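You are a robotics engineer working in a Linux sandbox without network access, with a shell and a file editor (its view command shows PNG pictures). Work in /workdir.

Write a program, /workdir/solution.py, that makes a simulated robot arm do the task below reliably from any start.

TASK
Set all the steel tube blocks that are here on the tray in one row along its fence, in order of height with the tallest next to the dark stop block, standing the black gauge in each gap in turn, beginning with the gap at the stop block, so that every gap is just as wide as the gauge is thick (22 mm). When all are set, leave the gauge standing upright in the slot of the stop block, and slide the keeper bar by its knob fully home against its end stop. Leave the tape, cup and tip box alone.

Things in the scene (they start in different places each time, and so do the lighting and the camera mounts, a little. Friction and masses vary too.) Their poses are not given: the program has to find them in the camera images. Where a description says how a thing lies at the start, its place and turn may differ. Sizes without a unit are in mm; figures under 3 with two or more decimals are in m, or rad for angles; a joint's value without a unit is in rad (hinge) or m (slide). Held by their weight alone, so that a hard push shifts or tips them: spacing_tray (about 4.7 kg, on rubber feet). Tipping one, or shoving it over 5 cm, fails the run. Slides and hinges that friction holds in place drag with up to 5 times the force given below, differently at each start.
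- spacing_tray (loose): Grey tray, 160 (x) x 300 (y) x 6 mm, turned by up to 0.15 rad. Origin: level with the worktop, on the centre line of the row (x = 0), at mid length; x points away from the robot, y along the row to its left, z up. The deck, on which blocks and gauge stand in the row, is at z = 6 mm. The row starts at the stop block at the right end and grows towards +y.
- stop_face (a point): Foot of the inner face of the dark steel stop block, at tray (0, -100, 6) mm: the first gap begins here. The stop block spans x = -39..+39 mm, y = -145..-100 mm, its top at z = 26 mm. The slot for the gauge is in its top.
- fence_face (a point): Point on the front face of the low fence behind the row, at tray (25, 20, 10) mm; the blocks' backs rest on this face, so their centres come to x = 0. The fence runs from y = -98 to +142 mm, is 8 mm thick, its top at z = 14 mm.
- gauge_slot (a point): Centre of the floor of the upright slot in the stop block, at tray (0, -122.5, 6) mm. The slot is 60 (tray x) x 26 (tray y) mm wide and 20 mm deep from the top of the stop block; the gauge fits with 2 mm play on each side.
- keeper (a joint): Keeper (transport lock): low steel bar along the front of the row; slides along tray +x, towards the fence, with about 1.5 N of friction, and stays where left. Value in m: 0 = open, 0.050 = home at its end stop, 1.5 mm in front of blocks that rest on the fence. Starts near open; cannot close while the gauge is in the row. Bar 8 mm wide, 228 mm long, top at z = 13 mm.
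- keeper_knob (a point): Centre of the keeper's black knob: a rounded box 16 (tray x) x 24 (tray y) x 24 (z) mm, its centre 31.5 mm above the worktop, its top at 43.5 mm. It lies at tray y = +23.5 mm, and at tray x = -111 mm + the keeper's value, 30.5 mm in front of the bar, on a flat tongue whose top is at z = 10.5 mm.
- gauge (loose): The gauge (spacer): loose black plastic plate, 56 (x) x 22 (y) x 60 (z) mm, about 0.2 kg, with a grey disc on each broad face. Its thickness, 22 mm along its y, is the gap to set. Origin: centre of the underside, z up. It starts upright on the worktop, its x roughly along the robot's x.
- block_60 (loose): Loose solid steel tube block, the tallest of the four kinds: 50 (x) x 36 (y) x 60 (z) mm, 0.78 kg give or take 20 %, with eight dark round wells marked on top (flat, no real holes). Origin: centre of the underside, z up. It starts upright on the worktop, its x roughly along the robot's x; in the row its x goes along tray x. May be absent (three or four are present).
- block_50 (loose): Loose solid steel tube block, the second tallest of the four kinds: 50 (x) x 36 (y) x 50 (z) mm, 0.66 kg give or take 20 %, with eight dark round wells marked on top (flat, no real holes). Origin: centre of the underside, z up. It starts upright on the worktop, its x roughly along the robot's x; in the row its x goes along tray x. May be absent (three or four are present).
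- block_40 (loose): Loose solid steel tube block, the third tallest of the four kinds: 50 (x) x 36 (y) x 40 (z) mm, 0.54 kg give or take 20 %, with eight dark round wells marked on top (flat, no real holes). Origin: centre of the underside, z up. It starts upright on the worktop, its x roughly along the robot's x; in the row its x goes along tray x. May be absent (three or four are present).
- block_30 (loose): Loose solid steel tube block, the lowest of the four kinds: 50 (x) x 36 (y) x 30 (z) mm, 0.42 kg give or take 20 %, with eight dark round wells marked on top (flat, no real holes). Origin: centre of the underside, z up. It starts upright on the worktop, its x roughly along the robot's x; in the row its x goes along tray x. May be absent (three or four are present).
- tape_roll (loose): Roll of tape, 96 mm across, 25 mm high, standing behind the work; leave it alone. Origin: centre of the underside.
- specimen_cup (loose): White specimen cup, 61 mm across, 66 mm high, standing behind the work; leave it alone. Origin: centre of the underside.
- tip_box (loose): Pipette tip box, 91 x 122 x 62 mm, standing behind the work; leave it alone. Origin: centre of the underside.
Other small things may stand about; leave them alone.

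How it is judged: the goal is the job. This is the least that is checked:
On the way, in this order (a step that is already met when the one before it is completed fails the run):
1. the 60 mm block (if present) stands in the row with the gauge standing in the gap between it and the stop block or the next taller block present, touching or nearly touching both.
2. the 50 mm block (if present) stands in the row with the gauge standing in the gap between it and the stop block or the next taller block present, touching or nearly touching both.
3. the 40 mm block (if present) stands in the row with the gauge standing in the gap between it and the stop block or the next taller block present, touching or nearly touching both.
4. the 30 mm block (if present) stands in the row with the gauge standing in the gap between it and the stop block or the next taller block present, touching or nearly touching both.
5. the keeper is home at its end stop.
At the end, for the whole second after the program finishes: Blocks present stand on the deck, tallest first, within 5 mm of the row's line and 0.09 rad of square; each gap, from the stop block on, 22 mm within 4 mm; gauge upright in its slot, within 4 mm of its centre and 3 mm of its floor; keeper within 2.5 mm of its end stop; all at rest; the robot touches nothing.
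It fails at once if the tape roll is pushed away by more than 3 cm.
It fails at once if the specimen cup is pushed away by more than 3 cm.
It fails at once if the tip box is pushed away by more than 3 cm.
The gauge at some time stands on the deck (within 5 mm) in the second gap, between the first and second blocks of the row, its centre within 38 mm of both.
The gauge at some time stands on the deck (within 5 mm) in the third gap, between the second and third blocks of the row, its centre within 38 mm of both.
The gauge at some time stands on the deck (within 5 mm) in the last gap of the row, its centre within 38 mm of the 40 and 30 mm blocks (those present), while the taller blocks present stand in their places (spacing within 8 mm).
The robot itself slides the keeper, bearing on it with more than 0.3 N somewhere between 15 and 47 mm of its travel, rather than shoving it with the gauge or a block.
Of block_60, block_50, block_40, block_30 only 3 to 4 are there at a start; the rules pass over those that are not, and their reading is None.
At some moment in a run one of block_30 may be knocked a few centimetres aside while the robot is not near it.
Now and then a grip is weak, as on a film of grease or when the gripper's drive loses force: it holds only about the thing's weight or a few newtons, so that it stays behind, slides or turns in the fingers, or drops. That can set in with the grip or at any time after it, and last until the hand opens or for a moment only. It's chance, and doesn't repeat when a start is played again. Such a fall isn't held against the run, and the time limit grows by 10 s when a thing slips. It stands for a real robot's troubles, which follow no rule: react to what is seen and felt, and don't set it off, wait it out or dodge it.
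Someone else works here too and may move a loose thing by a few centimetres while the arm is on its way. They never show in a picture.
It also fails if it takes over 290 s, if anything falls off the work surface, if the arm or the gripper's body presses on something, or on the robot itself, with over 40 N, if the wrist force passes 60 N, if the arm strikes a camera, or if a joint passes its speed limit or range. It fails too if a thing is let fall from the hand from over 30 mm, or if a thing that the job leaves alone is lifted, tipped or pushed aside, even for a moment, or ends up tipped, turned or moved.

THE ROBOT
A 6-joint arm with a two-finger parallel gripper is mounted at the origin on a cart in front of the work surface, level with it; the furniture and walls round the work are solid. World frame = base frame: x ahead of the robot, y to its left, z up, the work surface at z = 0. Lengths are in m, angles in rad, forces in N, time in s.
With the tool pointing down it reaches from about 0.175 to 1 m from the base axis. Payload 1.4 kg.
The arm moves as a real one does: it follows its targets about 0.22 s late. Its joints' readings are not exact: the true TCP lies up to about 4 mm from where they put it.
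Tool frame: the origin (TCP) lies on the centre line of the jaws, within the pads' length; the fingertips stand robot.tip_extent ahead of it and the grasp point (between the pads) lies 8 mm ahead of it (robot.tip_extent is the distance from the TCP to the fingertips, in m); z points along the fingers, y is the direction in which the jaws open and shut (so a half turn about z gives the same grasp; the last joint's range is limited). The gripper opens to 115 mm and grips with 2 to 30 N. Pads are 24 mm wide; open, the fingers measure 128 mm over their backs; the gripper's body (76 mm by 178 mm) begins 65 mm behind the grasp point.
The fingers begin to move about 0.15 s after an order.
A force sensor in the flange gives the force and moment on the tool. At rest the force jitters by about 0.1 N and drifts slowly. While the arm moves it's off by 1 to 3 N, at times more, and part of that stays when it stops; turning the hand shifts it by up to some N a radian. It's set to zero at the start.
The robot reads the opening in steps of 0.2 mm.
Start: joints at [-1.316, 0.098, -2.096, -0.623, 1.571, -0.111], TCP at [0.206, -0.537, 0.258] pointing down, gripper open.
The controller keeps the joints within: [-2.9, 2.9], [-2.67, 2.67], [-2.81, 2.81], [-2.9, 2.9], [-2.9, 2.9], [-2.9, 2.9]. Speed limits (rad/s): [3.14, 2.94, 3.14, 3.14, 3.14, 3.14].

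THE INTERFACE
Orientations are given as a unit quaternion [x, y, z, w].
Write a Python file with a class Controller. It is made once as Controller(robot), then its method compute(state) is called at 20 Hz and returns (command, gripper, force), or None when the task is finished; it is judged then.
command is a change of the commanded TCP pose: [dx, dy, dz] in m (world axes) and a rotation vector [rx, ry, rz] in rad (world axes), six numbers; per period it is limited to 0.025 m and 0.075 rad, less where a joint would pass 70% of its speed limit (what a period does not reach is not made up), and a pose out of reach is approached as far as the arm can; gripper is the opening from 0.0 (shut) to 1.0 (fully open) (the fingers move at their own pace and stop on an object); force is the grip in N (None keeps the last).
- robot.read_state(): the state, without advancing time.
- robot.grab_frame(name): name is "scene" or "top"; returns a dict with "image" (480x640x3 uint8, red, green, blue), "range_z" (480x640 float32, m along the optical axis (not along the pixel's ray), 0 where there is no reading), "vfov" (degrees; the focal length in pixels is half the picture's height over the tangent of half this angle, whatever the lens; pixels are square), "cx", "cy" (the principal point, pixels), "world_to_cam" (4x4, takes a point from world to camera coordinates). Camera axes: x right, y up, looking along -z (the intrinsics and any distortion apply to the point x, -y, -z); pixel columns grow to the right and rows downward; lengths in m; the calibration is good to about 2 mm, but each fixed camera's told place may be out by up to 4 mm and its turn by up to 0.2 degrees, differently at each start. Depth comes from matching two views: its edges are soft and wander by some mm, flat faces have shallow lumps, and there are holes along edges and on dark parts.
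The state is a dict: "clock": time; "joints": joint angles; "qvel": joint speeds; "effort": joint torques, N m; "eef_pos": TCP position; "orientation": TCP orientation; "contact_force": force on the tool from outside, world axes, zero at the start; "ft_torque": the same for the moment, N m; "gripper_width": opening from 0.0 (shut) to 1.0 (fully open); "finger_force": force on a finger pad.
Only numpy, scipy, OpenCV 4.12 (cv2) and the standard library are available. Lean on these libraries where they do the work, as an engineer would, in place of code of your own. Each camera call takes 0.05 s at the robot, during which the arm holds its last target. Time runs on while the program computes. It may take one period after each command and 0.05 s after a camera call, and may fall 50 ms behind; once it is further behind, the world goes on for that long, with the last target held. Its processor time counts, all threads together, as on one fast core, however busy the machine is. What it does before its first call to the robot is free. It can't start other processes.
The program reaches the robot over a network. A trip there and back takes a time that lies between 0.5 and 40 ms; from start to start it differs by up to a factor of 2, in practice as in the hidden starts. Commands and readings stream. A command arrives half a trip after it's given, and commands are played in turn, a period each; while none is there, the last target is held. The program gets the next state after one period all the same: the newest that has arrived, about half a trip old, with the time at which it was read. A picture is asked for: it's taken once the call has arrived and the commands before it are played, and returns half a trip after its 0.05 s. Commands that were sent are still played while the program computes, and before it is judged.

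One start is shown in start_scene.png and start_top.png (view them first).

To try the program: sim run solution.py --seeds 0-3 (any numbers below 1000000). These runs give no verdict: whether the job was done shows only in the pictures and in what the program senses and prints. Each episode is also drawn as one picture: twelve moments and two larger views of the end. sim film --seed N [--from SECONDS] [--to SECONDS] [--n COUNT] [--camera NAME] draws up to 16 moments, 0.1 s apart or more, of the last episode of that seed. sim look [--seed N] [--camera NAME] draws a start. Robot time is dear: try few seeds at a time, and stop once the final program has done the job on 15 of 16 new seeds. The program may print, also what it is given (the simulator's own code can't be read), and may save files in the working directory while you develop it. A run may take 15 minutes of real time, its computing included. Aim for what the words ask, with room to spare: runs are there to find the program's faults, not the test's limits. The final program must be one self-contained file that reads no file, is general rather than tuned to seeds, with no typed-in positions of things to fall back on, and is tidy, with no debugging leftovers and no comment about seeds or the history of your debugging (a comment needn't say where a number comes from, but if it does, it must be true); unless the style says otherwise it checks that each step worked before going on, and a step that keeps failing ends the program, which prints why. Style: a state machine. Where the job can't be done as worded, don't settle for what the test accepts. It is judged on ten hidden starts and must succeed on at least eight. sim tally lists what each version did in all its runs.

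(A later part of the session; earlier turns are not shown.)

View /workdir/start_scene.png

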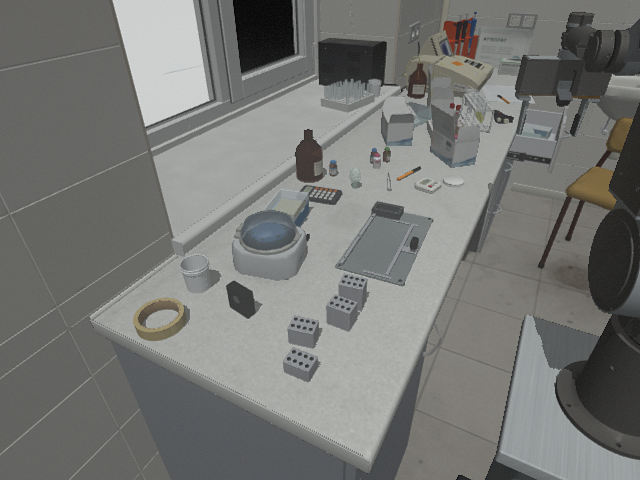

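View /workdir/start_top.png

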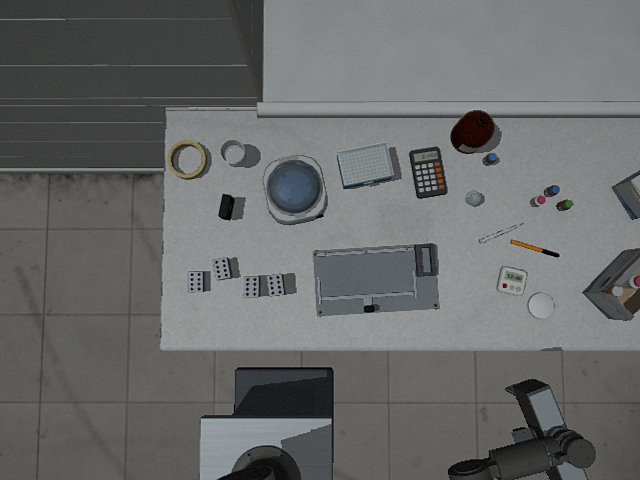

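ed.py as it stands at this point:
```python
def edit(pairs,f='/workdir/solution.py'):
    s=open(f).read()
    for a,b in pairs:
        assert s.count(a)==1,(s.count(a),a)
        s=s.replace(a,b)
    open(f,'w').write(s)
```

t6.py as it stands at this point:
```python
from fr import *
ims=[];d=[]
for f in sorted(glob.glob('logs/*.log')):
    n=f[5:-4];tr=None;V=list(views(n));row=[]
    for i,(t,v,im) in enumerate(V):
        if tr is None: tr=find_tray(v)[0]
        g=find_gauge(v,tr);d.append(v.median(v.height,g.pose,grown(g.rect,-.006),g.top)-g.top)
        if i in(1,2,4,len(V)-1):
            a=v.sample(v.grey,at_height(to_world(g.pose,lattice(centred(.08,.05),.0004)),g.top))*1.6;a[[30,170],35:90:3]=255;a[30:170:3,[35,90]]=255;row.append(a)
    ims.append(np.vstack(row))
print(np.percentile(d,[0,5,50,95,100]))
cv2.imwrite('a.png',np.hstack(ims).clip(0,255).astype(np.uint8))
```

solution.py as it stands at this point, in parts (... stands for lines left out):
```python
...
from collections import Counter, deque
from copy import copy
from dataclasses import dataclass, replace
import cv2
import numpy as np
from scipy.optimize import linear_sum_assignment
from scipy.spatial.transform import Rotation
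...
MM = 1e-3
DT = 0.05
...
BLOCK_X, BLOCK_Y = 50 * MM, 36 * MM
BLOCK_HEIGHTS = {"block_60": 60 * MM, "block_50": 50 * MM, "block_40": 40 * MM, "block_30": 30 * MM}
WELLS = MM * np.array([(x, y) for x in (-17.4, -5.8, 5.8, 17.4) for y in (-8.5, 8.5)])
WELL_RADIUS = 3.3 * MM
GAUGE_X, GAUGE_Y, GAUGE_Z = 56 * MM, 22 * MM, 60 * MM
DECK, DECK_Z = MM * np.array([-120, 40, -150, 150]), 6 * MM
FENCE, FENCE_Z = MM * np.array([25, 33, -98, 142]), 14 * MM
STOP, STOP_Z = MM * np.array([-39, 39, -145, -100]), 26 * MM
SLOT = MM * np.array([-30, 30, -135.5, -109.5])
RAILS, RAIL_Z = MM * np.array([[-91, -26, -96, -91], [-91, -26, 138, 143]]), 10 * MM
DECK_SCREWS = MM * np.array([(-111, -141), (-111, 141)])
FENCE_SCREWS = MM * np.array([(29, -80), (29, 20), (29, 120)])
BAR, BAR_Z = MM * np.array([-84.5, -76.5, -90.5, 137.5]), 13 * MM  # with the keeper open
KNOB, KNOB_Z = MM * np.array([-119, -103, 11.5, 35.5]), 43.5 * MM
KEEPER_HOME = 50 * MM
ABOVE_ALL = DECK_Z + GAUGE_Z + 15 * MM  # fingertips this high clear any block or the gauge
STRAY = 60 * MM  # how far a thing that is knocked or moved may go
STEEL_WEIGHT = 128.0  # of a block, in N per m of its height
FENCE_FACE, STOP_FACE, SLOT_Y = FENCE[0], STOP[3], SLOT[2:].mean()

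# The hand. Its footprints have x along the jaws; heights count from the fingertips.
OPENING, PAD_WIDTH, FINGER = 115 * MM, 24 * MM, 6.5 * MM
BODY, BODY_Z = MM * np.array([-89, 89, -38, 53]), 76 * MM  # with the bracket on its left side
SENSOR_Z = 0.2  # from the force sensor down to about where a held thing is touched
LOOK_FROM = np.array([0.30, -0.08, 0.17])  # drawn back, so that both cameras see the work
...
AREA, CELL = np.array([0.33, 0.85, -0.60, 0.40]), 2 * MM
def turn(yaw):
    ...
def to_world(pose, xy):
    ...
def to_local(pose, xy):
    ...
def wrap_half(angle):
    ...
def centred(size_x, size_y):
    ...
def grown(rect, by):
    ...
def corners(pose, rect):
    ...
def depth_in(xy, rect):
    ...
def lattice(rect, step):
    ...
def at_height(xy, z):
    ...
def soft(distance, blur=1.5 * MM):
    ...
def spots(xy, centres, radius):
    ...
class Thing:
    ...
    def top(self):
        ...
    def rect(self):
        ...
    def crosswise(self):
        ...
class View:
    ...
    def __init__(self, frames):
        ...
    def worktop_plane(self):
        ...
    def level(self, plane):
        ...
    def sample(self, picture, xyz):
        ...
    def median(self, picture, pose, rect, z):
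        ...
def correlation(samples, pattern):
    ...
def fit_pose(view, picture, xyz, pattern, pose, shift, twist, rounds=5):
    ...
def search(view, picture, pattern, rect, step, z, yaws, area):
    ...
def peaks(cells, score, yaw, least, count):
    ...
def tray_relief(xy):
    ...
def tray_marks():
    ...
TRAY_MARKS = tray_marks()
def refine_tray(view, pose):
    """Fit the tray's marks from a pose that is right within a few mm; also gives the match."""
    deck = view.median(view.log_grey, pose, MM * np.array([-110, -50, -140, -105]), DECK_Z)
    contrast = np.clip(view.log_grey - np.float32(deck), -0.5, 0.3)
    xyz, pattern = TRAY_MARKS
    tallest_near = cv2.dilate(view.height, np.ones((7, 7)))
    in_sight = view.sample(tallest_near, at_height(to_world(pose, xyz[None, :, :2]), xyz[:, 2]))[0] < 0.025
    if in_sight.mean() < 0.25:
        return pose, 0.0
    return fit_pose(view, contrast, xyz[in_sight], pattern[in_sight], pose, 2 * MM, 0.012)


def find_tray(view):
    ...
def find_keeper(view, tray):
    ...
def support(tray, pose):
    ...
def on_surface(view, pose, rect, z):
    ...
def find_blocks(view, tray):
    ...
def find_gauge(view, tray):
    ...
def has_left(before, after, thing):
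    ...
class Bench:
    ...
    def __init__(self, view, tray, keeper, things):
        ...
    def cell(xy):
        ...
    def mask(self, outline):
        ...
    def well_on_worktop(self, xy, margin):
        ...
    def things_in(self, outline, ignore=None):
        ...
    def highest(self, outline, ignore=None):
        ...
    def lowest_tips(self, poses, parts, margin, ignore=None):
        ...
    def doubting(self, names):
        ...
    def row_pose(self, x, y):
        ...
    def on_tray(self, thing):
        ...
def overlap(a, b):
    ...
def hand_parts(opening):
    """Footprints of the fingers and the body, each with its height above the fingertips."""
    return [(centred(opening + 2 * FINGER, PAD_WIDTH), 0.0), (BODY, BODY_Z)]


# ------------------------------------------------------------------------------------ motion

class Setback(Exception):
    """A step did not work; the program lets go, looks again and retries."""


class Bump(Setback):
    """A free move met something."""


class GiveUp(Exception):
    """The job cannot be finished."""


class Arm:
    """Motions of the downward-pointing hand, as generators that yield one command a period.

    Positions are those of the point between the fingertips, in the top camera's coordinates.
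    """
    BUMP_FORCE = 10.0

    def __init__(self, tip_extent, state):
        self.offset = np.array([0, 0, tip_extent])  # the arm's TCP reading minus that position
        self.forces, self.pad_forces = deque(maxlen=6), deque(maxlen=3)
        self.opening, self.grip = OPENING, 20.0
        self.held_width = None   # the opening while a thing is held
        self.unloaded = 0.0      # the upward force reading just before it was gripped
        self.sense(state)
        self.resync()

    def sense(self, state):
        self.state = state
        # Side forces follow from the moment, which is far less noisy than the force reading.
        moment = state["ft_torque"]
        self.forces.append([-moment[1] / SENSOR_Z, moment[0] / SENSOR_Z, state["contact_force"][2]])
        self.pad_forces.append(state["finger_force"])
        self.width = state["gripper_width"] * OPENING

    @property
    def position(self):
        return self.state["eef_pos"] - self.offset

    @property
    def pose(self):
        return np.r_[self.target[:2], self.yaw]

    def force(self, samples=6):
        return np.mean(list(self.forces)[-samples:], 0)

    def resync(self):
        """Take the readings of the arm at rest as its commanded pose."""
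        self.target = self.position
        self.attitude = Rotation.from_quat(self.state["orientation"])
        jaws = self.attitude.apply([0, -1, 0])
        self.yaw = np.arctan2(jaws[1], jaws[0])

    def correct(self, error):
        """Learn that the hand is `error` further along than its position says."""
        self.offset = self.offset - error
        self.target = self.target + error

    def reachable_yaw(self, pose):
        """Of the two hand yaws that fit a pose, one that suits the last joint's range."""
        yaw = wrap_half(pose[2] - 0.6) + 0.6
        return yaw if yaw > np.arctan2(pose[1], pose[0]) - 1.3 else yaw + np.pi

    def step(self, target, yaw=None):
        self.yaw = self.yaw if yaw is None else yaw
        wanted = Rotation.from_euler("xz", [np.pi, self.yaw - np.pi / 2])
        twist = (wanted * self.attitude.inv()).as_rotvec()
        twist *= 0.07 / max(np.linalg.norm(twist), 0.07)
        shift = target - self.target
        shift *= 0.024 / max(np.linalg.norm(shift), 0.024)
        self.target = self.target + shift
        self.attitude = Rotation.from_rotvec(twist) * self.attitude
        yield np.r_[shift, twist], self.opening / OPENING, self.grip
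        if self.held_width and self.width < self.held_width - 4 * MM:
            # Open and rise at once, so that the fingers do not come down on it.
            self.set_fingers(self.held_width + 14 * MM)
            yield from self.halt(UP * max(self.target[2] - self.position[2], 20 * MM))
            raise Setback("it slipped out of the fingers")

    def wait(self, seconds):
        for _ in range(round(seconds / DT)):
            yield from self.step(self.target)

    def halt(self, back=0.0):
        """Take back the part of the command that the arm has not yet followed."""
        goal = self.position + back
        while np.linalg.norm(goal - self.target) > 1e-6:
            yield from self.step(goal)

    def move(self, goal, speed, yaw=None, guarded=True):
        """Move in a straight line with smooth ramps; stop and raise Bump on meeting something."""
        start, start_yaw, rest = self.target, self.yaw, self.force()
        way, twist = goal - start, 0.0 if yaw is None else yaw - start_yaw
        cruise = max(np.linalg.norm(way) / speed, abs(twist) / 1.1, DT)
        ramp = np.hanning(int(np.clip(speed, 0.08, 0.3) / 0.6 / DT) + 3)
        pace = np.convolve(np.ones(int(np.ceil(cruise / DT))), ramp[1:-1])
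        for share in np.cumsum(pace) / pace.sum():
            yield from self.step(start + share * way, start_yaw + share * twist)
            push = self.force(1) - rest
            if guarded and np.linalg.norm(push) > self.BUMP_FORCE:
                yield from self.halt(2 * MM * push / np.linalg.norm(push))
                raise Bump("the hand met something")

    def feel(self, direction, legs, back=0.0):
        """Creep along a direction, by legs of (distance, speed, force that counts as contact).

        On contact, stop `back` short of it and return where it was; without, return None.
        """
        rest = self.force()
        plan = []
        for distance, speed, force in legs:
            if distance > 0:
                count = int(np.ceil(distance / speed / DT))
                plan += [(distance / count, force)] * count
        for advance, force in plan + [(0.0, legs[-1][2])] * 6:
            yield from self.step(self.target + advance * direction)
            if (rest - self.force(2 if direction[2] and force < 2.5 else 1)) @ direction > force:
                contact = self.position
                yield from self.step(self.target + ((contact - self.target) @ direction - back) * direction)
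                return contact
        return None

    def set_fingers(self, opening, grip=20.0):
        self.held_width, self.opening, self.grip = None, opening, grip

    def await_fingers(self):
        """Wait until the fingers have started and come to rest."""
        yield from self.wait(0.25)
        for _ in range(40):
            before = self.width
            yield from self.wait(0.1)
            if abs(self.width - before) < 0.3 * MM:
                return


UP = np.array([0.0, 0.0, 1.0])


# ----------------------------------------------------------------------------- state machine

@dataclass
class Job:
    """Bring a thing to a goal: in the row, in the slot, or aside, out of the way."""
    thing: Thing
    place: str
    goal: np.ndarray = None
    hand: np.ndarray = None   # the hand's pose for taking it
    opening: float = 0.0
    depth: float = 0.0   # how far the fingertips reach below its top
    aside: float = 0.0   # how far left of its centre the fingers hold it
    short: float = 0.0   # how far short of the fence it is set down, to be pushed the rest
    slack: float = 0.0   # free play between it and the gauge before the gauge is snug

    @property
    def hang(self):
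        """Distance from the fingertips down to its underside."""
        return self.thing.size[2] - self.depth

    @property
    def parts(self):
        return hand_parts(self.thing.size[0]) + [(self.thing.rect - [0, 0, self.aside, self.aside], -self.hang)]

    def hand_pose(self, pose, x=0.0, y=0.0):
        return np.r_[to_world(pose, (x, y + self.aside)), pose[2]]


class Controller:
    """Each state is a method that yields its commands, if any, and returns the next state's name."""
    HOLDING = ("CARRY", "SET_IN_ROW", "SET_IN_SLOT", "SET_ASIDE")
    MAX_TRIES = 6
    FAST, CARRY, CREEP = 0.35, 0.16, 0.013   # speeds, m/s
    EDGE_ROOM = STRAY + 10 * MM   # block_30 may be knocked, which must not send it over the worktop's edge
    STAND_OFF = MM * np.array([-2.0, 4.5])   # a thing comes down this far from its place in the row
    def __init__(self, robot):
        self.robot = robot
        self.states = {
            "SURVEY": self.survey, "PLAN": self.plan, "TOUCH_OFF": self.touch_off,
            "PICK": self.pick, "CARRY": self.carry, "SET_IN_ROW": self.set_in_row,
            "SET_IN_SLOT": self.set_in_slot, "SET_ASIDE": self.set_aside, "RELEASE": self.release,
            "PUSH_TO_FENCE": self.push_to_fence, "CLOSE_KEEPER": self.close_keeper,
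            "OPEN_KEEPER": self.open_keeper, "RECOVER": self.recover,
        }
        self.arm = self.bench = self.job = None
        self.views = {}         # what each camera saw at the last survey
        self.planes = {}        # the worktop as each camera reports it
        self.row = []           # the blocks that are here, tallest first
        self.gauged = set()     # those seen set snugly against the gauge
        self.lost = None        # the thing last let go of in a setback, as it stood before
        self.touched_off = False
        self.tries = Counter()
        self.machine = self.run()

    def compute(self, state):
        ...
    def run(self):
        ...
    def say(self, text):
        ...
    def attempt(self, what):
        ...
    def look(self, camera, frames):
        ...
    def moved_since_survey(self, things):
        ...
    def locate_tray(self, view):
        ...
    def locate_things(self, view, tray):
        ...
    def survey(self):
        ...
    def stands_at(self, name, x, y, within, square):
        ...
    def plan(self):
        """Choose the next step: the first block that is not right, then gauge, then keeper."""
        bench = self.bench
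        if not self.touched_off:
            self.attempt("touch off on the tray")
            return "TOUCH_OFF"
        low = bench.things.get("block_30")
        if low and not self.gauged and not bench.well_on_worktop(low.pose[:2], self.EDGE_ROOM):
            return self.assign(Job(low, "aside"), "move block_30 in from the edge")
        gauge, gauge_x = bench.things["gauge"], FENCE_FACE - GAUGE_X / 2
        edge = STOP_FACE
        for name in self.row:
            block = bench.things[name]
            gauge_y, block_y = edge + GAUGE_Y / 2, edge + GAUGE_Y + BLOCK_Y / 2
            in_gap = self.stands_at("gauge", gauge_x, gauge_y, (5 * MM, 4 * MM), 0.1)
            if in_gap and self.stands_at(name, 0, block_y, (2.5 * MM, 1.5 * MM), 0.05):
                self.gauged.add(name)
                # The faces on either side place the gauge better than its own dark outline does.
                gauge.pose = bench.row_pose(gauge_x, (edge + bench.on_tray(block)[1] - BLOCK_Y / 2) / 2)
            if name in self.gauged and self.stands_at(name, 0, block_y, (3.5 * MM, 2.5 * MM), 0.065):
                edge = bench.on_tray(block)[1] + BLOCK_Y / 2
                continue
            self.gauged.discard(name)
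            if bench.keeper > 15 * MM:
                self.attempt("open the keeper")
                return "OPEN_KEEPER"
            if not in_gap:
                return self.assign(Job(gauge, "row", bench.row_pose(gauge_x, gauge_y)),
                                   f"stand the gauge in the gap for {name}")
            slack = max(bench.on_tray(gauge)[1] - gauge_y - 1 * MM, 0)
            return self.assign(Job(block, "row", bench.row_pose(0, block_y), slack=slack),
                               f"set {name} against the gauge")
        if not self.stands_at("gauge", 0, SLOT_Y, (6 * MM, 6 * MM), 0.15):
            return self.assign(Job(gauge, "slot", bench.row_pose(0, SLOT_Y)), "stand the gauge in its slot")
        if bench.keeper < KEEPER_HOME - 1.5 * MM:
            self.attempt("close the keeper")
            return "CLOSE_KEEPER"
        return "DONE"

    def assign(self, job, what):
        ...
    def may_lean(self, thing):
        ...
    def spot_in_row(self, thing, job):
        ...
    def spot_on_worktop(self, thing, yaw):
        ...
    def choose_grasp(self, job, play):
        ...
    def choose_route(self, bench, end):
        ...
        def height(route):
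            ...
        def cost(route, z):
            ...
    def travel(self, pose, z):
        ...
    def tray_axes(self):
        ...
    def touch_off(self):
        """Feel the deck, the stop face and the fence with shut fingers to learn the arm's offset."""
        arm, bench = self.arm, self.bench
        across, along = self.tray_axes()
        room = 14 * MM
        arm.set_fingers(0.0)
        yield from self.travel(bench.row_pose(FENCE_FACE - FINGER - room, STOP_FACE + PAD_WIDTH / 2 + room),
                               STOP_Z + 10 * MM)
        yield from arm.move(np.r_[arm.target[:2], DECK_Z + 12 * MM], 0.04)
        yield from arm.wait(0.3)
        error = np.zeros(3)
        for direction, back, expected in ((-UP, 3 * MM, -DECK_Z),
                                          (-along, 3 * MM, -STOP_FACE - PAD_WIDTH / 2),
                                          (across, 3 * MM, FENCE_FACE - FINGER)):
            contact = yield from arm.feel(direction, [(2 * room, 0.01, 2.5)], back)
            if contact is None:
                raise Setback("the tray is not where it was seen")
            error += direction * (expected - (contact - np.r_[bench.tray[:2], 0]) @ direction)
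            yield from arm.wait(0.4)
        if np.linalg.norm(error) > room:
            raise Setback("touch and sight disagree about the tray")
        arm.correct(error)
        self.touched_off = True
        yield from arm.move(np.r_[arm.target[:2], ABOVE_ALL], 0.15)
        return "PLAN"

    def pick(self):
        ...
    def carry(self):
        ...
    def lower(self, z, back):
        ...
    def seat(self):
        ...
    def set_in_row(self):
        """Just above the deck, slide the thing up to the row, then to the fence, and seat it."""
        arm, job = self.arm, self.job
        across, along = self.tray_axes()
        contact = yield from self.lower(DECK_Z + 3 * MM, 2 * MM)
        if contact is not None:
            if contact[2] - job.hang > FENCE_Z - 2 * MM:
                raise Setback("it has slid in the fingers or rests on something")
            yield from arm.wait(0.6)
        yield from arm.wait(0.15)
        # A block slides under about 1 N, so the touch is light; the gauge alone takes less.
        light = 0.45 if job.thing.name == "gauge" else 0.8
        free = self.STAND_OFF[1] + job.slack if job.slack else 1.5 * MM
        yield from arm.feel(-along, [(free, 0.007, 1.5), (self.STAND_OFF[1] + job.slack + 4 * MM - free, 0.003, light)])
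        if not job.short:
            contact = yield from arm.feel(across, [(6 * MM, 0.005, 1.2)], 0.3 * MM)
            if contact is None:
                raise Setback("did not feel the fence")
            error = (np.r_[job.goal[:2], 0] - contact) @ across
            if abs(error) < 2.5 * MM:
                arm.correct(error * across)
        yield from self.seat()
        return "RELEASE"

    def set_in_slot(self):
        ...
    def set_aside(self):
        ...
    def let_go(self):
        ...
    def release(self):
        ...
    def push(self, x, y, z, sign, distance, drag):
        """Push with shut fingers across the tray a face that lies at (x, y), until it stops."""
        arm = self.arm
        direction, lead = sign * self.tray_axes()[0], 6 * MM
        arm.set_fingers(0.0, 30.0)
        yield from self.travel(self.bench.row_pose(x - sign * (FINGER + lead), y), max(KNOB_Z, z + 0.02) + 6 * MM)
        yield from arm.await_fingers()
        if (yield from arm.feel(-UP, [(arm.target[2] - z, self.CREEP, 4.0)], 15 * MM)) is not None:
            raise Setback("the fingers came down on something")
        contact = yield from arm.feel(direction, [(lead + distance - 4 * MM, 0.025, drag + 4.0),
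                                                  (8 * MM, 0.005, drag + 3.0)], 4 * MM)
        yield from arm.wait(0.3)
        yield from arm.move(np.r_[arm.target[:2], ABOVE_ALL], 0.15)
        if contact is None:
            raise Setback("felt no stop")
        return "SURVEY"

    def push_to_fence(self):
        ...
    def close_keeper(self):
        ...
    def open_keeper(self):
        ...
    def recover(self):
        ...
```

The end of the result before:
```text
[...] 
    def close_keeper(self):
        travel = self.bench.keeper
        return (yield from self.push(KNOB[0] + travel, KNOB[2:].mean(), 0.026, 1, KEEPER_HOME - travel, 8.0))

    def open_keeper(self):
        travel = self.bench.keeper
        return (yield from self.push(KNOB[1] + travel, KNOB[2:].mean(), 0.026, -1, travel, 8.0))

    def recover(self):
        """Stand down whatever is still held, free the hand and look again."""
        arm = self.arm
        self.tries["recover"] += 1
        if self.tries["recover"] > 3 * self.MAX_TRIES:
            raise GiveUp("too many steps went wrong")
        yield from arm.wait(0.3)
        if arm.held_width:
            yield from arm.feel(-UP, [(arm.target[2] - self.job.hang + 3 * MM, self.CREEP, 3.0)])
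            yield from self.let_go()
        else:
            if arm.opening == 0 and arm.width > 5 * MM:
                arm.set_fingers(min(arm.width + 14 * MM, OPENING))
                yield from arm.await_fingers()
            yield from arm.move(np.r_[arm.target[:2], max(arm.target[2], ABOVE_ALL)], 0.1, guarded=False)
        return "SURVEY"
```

```bash
cd /workdir; python3 - <<'E'
import pickle,glob,itertools,numpy as np
from scipy.spatial.transform import Rotation as R
o=[];W=[]
for f in glob.glob('logs/*.log'):
    L=pickle.load(open(f,'rb'));G=[(k,list(g)) for k,g in itertools.groupby(L,lambda l:l[0])]
    for i,(k,g) in enumerate(G[:-3]):
        if k=='SET_IN_ROW' and G[i+1][0]=='RELEASE' and abs(g[0][1]['gripper_width']*115-50)<1 and len(g)>40:
            a=g[8:22];b=G[i+1][1][-12:-7]
            m=lambda s,key:np.mean([l[1][key] for l in s],0)
            dT=m(a,'ft_torque')-m(b,'ft_torque');w=-(m(a,'contact_force')-m(b,'contact_force'))[2];th=g[0][4][2]
            o.append(-(dT[0]*np.cos(th)+dT[1]*np.sin(th))/w*1e3)
print(len(o),np.percentile(o,[5,25,50,75,95]).round(1))
E
python3 - <<'E'
import sys;sys.path.insert(0,'/workdir')
from ed import edit
edit([
('''class Bump(Setback):
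    """A free move met something."""


''',''),
("stop and raise Bump on meeting something","meeting something is a setback"),
('raise Bump(','raise Setback('),
('''

UP = np.array([0.0, 0.0, 1.0])
''',''),
("DT = 0.05\n","DT = 0.05\nUP = np.array([0.0, 0.0, 1.0])\n"),
("# of a block, in N per m","# of a block, roughly, in N per m"),
("(2.5 * MM, 1.5 * MM), 0.05","(3 * MM, 1.8 * MM), 0.05"),
("(3.5 * MM, 2.5 * MM), 0.065","(3.5 * MM, 2.7 * MM), 0.065"),
("KEEPER_HOME - 1.5 * MM:","KEEPER_HOME - 2 * MM:"),
("room = 14 * MM","room = 16 * MM  # the most by which camera and arm can disagree"),
("""@ direction)
            yield from arm.wait(0.4)""","""@ direction)
            yield from arm.wait(0.5)"""),
("""drag + 3.0)], 4 * MM)
        yield from arm.wait(0.3)""","""drag + 3.0)], 4 * MM)
        yield from arm.wait(0.55)"""),
("(8 * MM, 0.005, drag + 3.0)","(8 * MM, 0.004, drag + 3.0)"),
("""        free = self.STAND_OFF[1] + job.slack if job.slack else 1.5 * MM
        yield from arm.feel(-along, [(free, 0.007, 1.5), (self.STAND_OFF[1] + job.slack + 4 * MM - free, 0.003, light)])
""","""        way = self.STAND_OFF[1] + job.slack
        free = way if job.slack else 1.5 * MM
        yield from arm.feel(-along, [(free, 0.007, 1.5), (way + 4 * MM - free, 0.003, light)], 0.15 * MM)
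"""),
("""            if (rest - self.force(2 if direction[2] and force < 2.5 else 1)) @ direction > force:""",
"""            samples = 2 if direction[2] and force < 2.5 else 1  # the upward force is the noisy one
            if (rest - self.force(samples)) @ direction > force:"""),
("""                edge = bench.on_tray(block)[1] + BLOCK_Y / 2
""","""                gaps.append(bench.on_tray(block)[1] - BLOCK_Y / 2 - edge)
                edge += gaps[-1] + BLOCK_Y
"""),
("        edge = STOP_FACE\n","        edge, gaps = STOP_FACE, []\n"),
("""        return "DONE"
""","""        self.say(f"gaps {np.round(np.array(gaps) / MM, 1)} mm, keeper at {bench.keeper / MM:.1f} mm")
        return "DONE"
"""),
("""        \"\"\"Push with shut fingers across the tray a face that lies at (x, y), until it stops.\"\"\"""",
"""        \"\"\"With shut fingers at height z, push a face at tray (x, y) across the tray to its stop.

        The stop is expected after `distance`; until then the thing resists with at most `drag`.
        \"\"\""""),
("""    HOLDING =""","""    HOLDING ="""),
("""    hand: np.ndarray = None   # the hand's pose for taking it
    opening: float = 0.0
    depth: float = 0.0   # how""","""    hand: np.ndarray = None   # the hand's pose for taking it
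    opening: float = 0.0      # and its opening
    depth: float = 0.0        # how"""),
("aside: float = 0.0   #","aside: float = 0.0        #"),("short: float = 0.0   #","short: float = 0.0        #"),("slack: float = 0.0   #","slack: float = 0.0        #"),
("# free play between it and the gauge before the gauge is snug","# how far it has to push the gauge before that is snug"),
("    place: str\n",'    place: str                # "row", "slot" or "aside"\n'),
("Fit the tray's marks from a pose that is right within a few mm; also gives the match.","From a pose that is right within a few mm, the tray's pose and how well its marks match."),
])
E
awk 'length>115{print FILENAME": "FNR": "length}' solution.py; python3 -m pyflakes solution.py 2>&1 | head; sed -n 1,50p solution.py; sed -n '/    def locate_tray/,/    def may_lean/p' solution.py
```

```text
84 [-2.2  0.5  1.7  2.8  4.9]
"""Space steel tube blocks along a tray's fence with a gauge, stow the gauge, close the keeper.

The top camera finds the things, a touch-off on the tray ties its coordinates to the arm's, and
every contact is made by feel. A state machine (class Controller) looks at the bench after each
step and works out the next one from what it sees, so whatever slipped or was knocked is redone.
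Lengths are in m, angles in rad, forces in N. A pose is (x, y, yaw) on the worktop.
"""
from collections import Counter, deque
from copy import copy
from dataclasses import dataclass, replace

import cv2
import numpy as np
from scipy.optimize import linear_sum_assignment
from scipy.spatial.transform import Rotation

cv2.setNumThreads(1)
MM = 1e-3
DT = 0.05
UP = np.array([0.0, 0.0, 1.0])

# Things. Rectangles are (x from, x to, y from, y to); those of the tray are in its own frame.
BLOCK_X, BLOCK_Y = 50 * MM, 36 * MM
BLOCK_HEIGHTS = {"block_60": 60 * MM, "block_50": 50 * MM, "block_40": 40 * MM, "block_30": 30 * MM}
WELLS = MM * np.array([(x, y) for x in (-17.4, -5.8, 5.8, 17.4) for y in (-8.5, 8.5)])
WELL_RADIUS = 3.3 * MM
GAUGE_X, GAUGE_Y, GAUGE_Z = 56 * MM, 22 * MM, 60 * MM
DECK, DECK_Z = MM * np.array([-120, 40, -150, 150]), 6 * MM
FENCE, FENCE_Z = MM * np.array([25, 33, -98, 142]), 14 * MM
STOP, STOP_Z = MM * np.array([-39, 39, -145, -100]), 26 * MM
SLOT = MM * np.array([-30, 30, -135.5, -109.5])
RAILS, RAIL_Z = MM * np.array([[-91, -26, -96, -91], [-91, -26, 138, 143]]), 10 * MM
DECK_SCREWS = MM * np.array([(-111, -141), (-111, 141)])
FENCE_SCREWS = MM * np.array([(29, -80), (29, 20), (29, 120)])
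BAR, BAR_Z = MM * np.array([-84.5, -76.5, -90.5, 137.5]), 13 * MM  # with the keeper open
KNOB, KNOB_Z = MM * np.array([-119, -103, 11.5, 35.5]), 43.5 * MM
KEEPER_HOME = 50 * MM
ABOVE_ALL = DECK_Z + GAUGE_Z + 15 * MM  # fingertips this high clear any block or the gauge
STRAY = 60 * MM  # how far a thing that is knocked or moved may go
STEEL_WEIGHT = 128.0  # of a block, roughly, in N per m of its height
FENCE_FACE, STOP_FACE, SLOT_Y = FENCE[0], STOP[3], SLOT[2:].mean()

# The hand. Its footprints have x along the jaws; heights count from the fingertips.
OPENING, PAD_WIDTH, FINGER = 115 * MM, 24 * MM, 6.5 * MM
BODY, BODY_Z = MM * np.array([-89, 89, -38, 53]), 76 * MM  # with the bracket on its left side
SENSOR_Z = 0.2  # from the force sensor down to about where a held thing is touched
LOOK_FROM = np.array([0.30, -0.08, 0.17])  # drawn back, so that both cameras see the work

# The part of the worktop that is mapped, and the size of a map cell.
AREA, CELL = np.array([0.33, 0.85, -0.60, 0.40]), 2 * MM
    def locate_tray(self, view):
        """The tray's pose. The first fit, of the bare tray, stands unless it has clearly moved."""
        known = self.bench.tray if self.bench else None
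        fits = [refine_tray(view, known)] if self.bench else []
        if not fits or fits[0][1] < 0.5:
            fits.append(find_tray(view))
        pose, match = max(fits, key=lambda fit: fit[1])
        if match < 0.4 or (self.bench and abs(corners(pose, DECK) - corners(known, DECK)).max() < 2 * MM):
            return known
        return pose

    def locate_things(self, view, tray):
        seen = find_blocks(view, tray)
        names = list(BLOCK_HEIGHTS)
        misfit = np.array([[abs(height - BLOCK_HEIGHTS[n]) + (0 if n in self.row else 4 * MM)
                            for n in names] for _, height in seen]).reshape(-1, len(names))
        things = [Thing(names[j], seen[i][0], (BLOCK_X, BLOCK_Y, BLOCK_HEIGHTS[names[j]]),
                        support(tray, seen[i][0]))
                  for i, j in zip(*linear_sum_assignment(misfit ** 2)) if misfit[i, j] < 12 * MM]
        return {t.name: t for t in things + [find_gauge(view, tray)] if t}

    def survey(self):
        """Draw the hand back and find everything."""
        arm = self.arm
        first = self.bench is None
        if not first:
            yield from self.travel(np.r_[LOOK_FROM[:2], 0.0], LOOK_FROM[2])
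        for _ in range(3):
            yield from arm.wait(0.3)
            self.views = {"scene": self.look("scene", 1), "top": self.look("top", 3)}
            view = self.views["top"]
            tray = self.locate_tray(view)
            if tray is None:
                trouble = "cannot find the tray"
                continue
            things = self.locate_things(view, tray)
            self.row = [n for n in BLOCK_HEIGHTS if n in things or n in self.row]
            missing = [n for n in self.row + ["gauge"] if n not in things]
            missing += ["a third block"] * (len(self.row) < 3)
            if not missing:
                self.bench = Bench(view, tray, find_keeper(view, tray), things)
                yield from arm.wait(2 * DT)
                if first or np.linalg.norm(arm.position - arm.target) > 3 * MM:
                    arm.resync()
                return "PLAN"
            trouble = f"cannot see {', '.join(missing)} standing upright"
        raise GiveUp(trouble)

    # ---- deciding

    def stands_at(self, name, x, y, within, square):
        thing = self.bench.things[name]
        error = abs(self.bench.on_tray(thing) - (x, y, 0))
        return thing.base == DECK_Z and bool(np.all(error < (*within, square)))

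    def plan(self):
        """Choose the next step: the first block that is not right, then gauge, then keeper."""
        bench = self.bench
        if not self.touched_off:
            self.attempt("touch off on the tray")
            return "TOUCH_OFF"
        low = bench.things.get("block_30")
        if low and not self.gauged and not bench.well_on_worktop(low.pose[:2], self.EDGE_ROOM):
            return self.assign(Job(low, "aside"), "move block_30 in from the edge")
        gauge, gauge_x = bench.things["gauge"], FENCE_FACE - GAUGE_X / 2
        edge, gaps = STOP_FACE, []
        for name in self.row:
            block = bench.things[name]
            gauge_y, block_y = edge + GAUGE_Y / 2, edge + GAUGE_Y + BLOCK_Y / 2
            in_gap = self.stands_at("gauge", gauge_x, gauge_y, (5 * MM, 4 * MM), 0.1)
            if in_gap and self.stands_at(name, 0, block_y, (3 * MM, 1.8 * MM), 0.05):
                self.gauged.add(name)
                # The faces on either side place the gauge better than its own dark outline does.
                gauge.pose = bench.row_pose(gauge_x, (edge + bench.on_tray(block)[1] - BLOCK_Y / 2) / 2)
            if name in self.gauged and self.stands_at(name, 0, block_y, (3.5 * MM, 2.7 * MM), 0.065):
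                gaps.append(bench.on_tray(block)[1] - BLOCK_Y / 2 - edge)
                edge += gaps[-1] + BLOCK_Y
                continue
            self.gauged.discard(name)
            if bench.keeper > 15 * MM:
                self.attempt("open the keeper")
                return "OPEN_KEEPER"
            if not in_gap:
                return self.assign(Job(gauge, "row", bench.row_pose(gauge_x, gauge_y)),
                                   f"stand the gauge in the gap for {name}")
            slack = max(bench.on_tray(gauge)[1] - gauge_y - 1 * MM, 0)
            return self.assign(Job(block, "row", bench.row_pose(0, block_y), slack=slack),
                               f"set {name} against the gauge")
        if not self.stands_at("gauge", 0, SLOT_Y, (6 * MM, 6 * MM), 0.15):
            return self.assign(Job(gauge, "slot", bench.row_pose(0, SLOT_Y)), "stand the gauge in its slot")
        if bench.keeper < KEEPER_HOME - 2 * MM:
            self.attempt("close the keeper")
            return "CLOSE_KEEPER"
        self.say(f"gaps {np.round(np.array(gaps) / MM, 1)} mm, keeper at {bench.keeper / MM:.1f} mm")
        return "DONE"

    def assign(self, job, what):
        """Start a job, or first move aside what is in its way or cannot be gripped where it is."""
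        bench = self.bench
        if job.place == "row":
            room = job.thing.rect + [-12 * MM, 8 * MM, 5 * MM, self.STAND_OFF[1] + 3 * MM]
            in_the_way = bench.things_in(corners(job.goal, room), job.thing.name)
            if in_the_way:
                other = in_the_way[0]
                job, what = Job(other, "aside", self.spot_in_row(other, job)), f"move {other.name} aside"
        if self.may_lean(job.thing):
            job, what = Job(job.thing, "aside"), f"stand {job.thing.name} on the flat"
        self.lost = None
        crosswise = Job(job.thing.crosswise(), "aside")
        for play, option in ((11, job), (7, job), (11, crosswise), (7, crosswise), (4, job), (4, crosswise)):
            if self.choose_grasp(option, play * MM):
                break
        else:
            raise GiveUp(f"no room for the hand round {job.thing.name}")
        if option is crosswise:
            what = f"move {job.thing.name} into the open"
        if option.goal is None:
            option.goal = self.spot_on_worktop(option.thing, bench.tray[2] + np.pi / 2 * (option is crosswise))
        self.attempt(what)
        self.job = option
        return "PICK"

    def may_lean(self, thing):
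```

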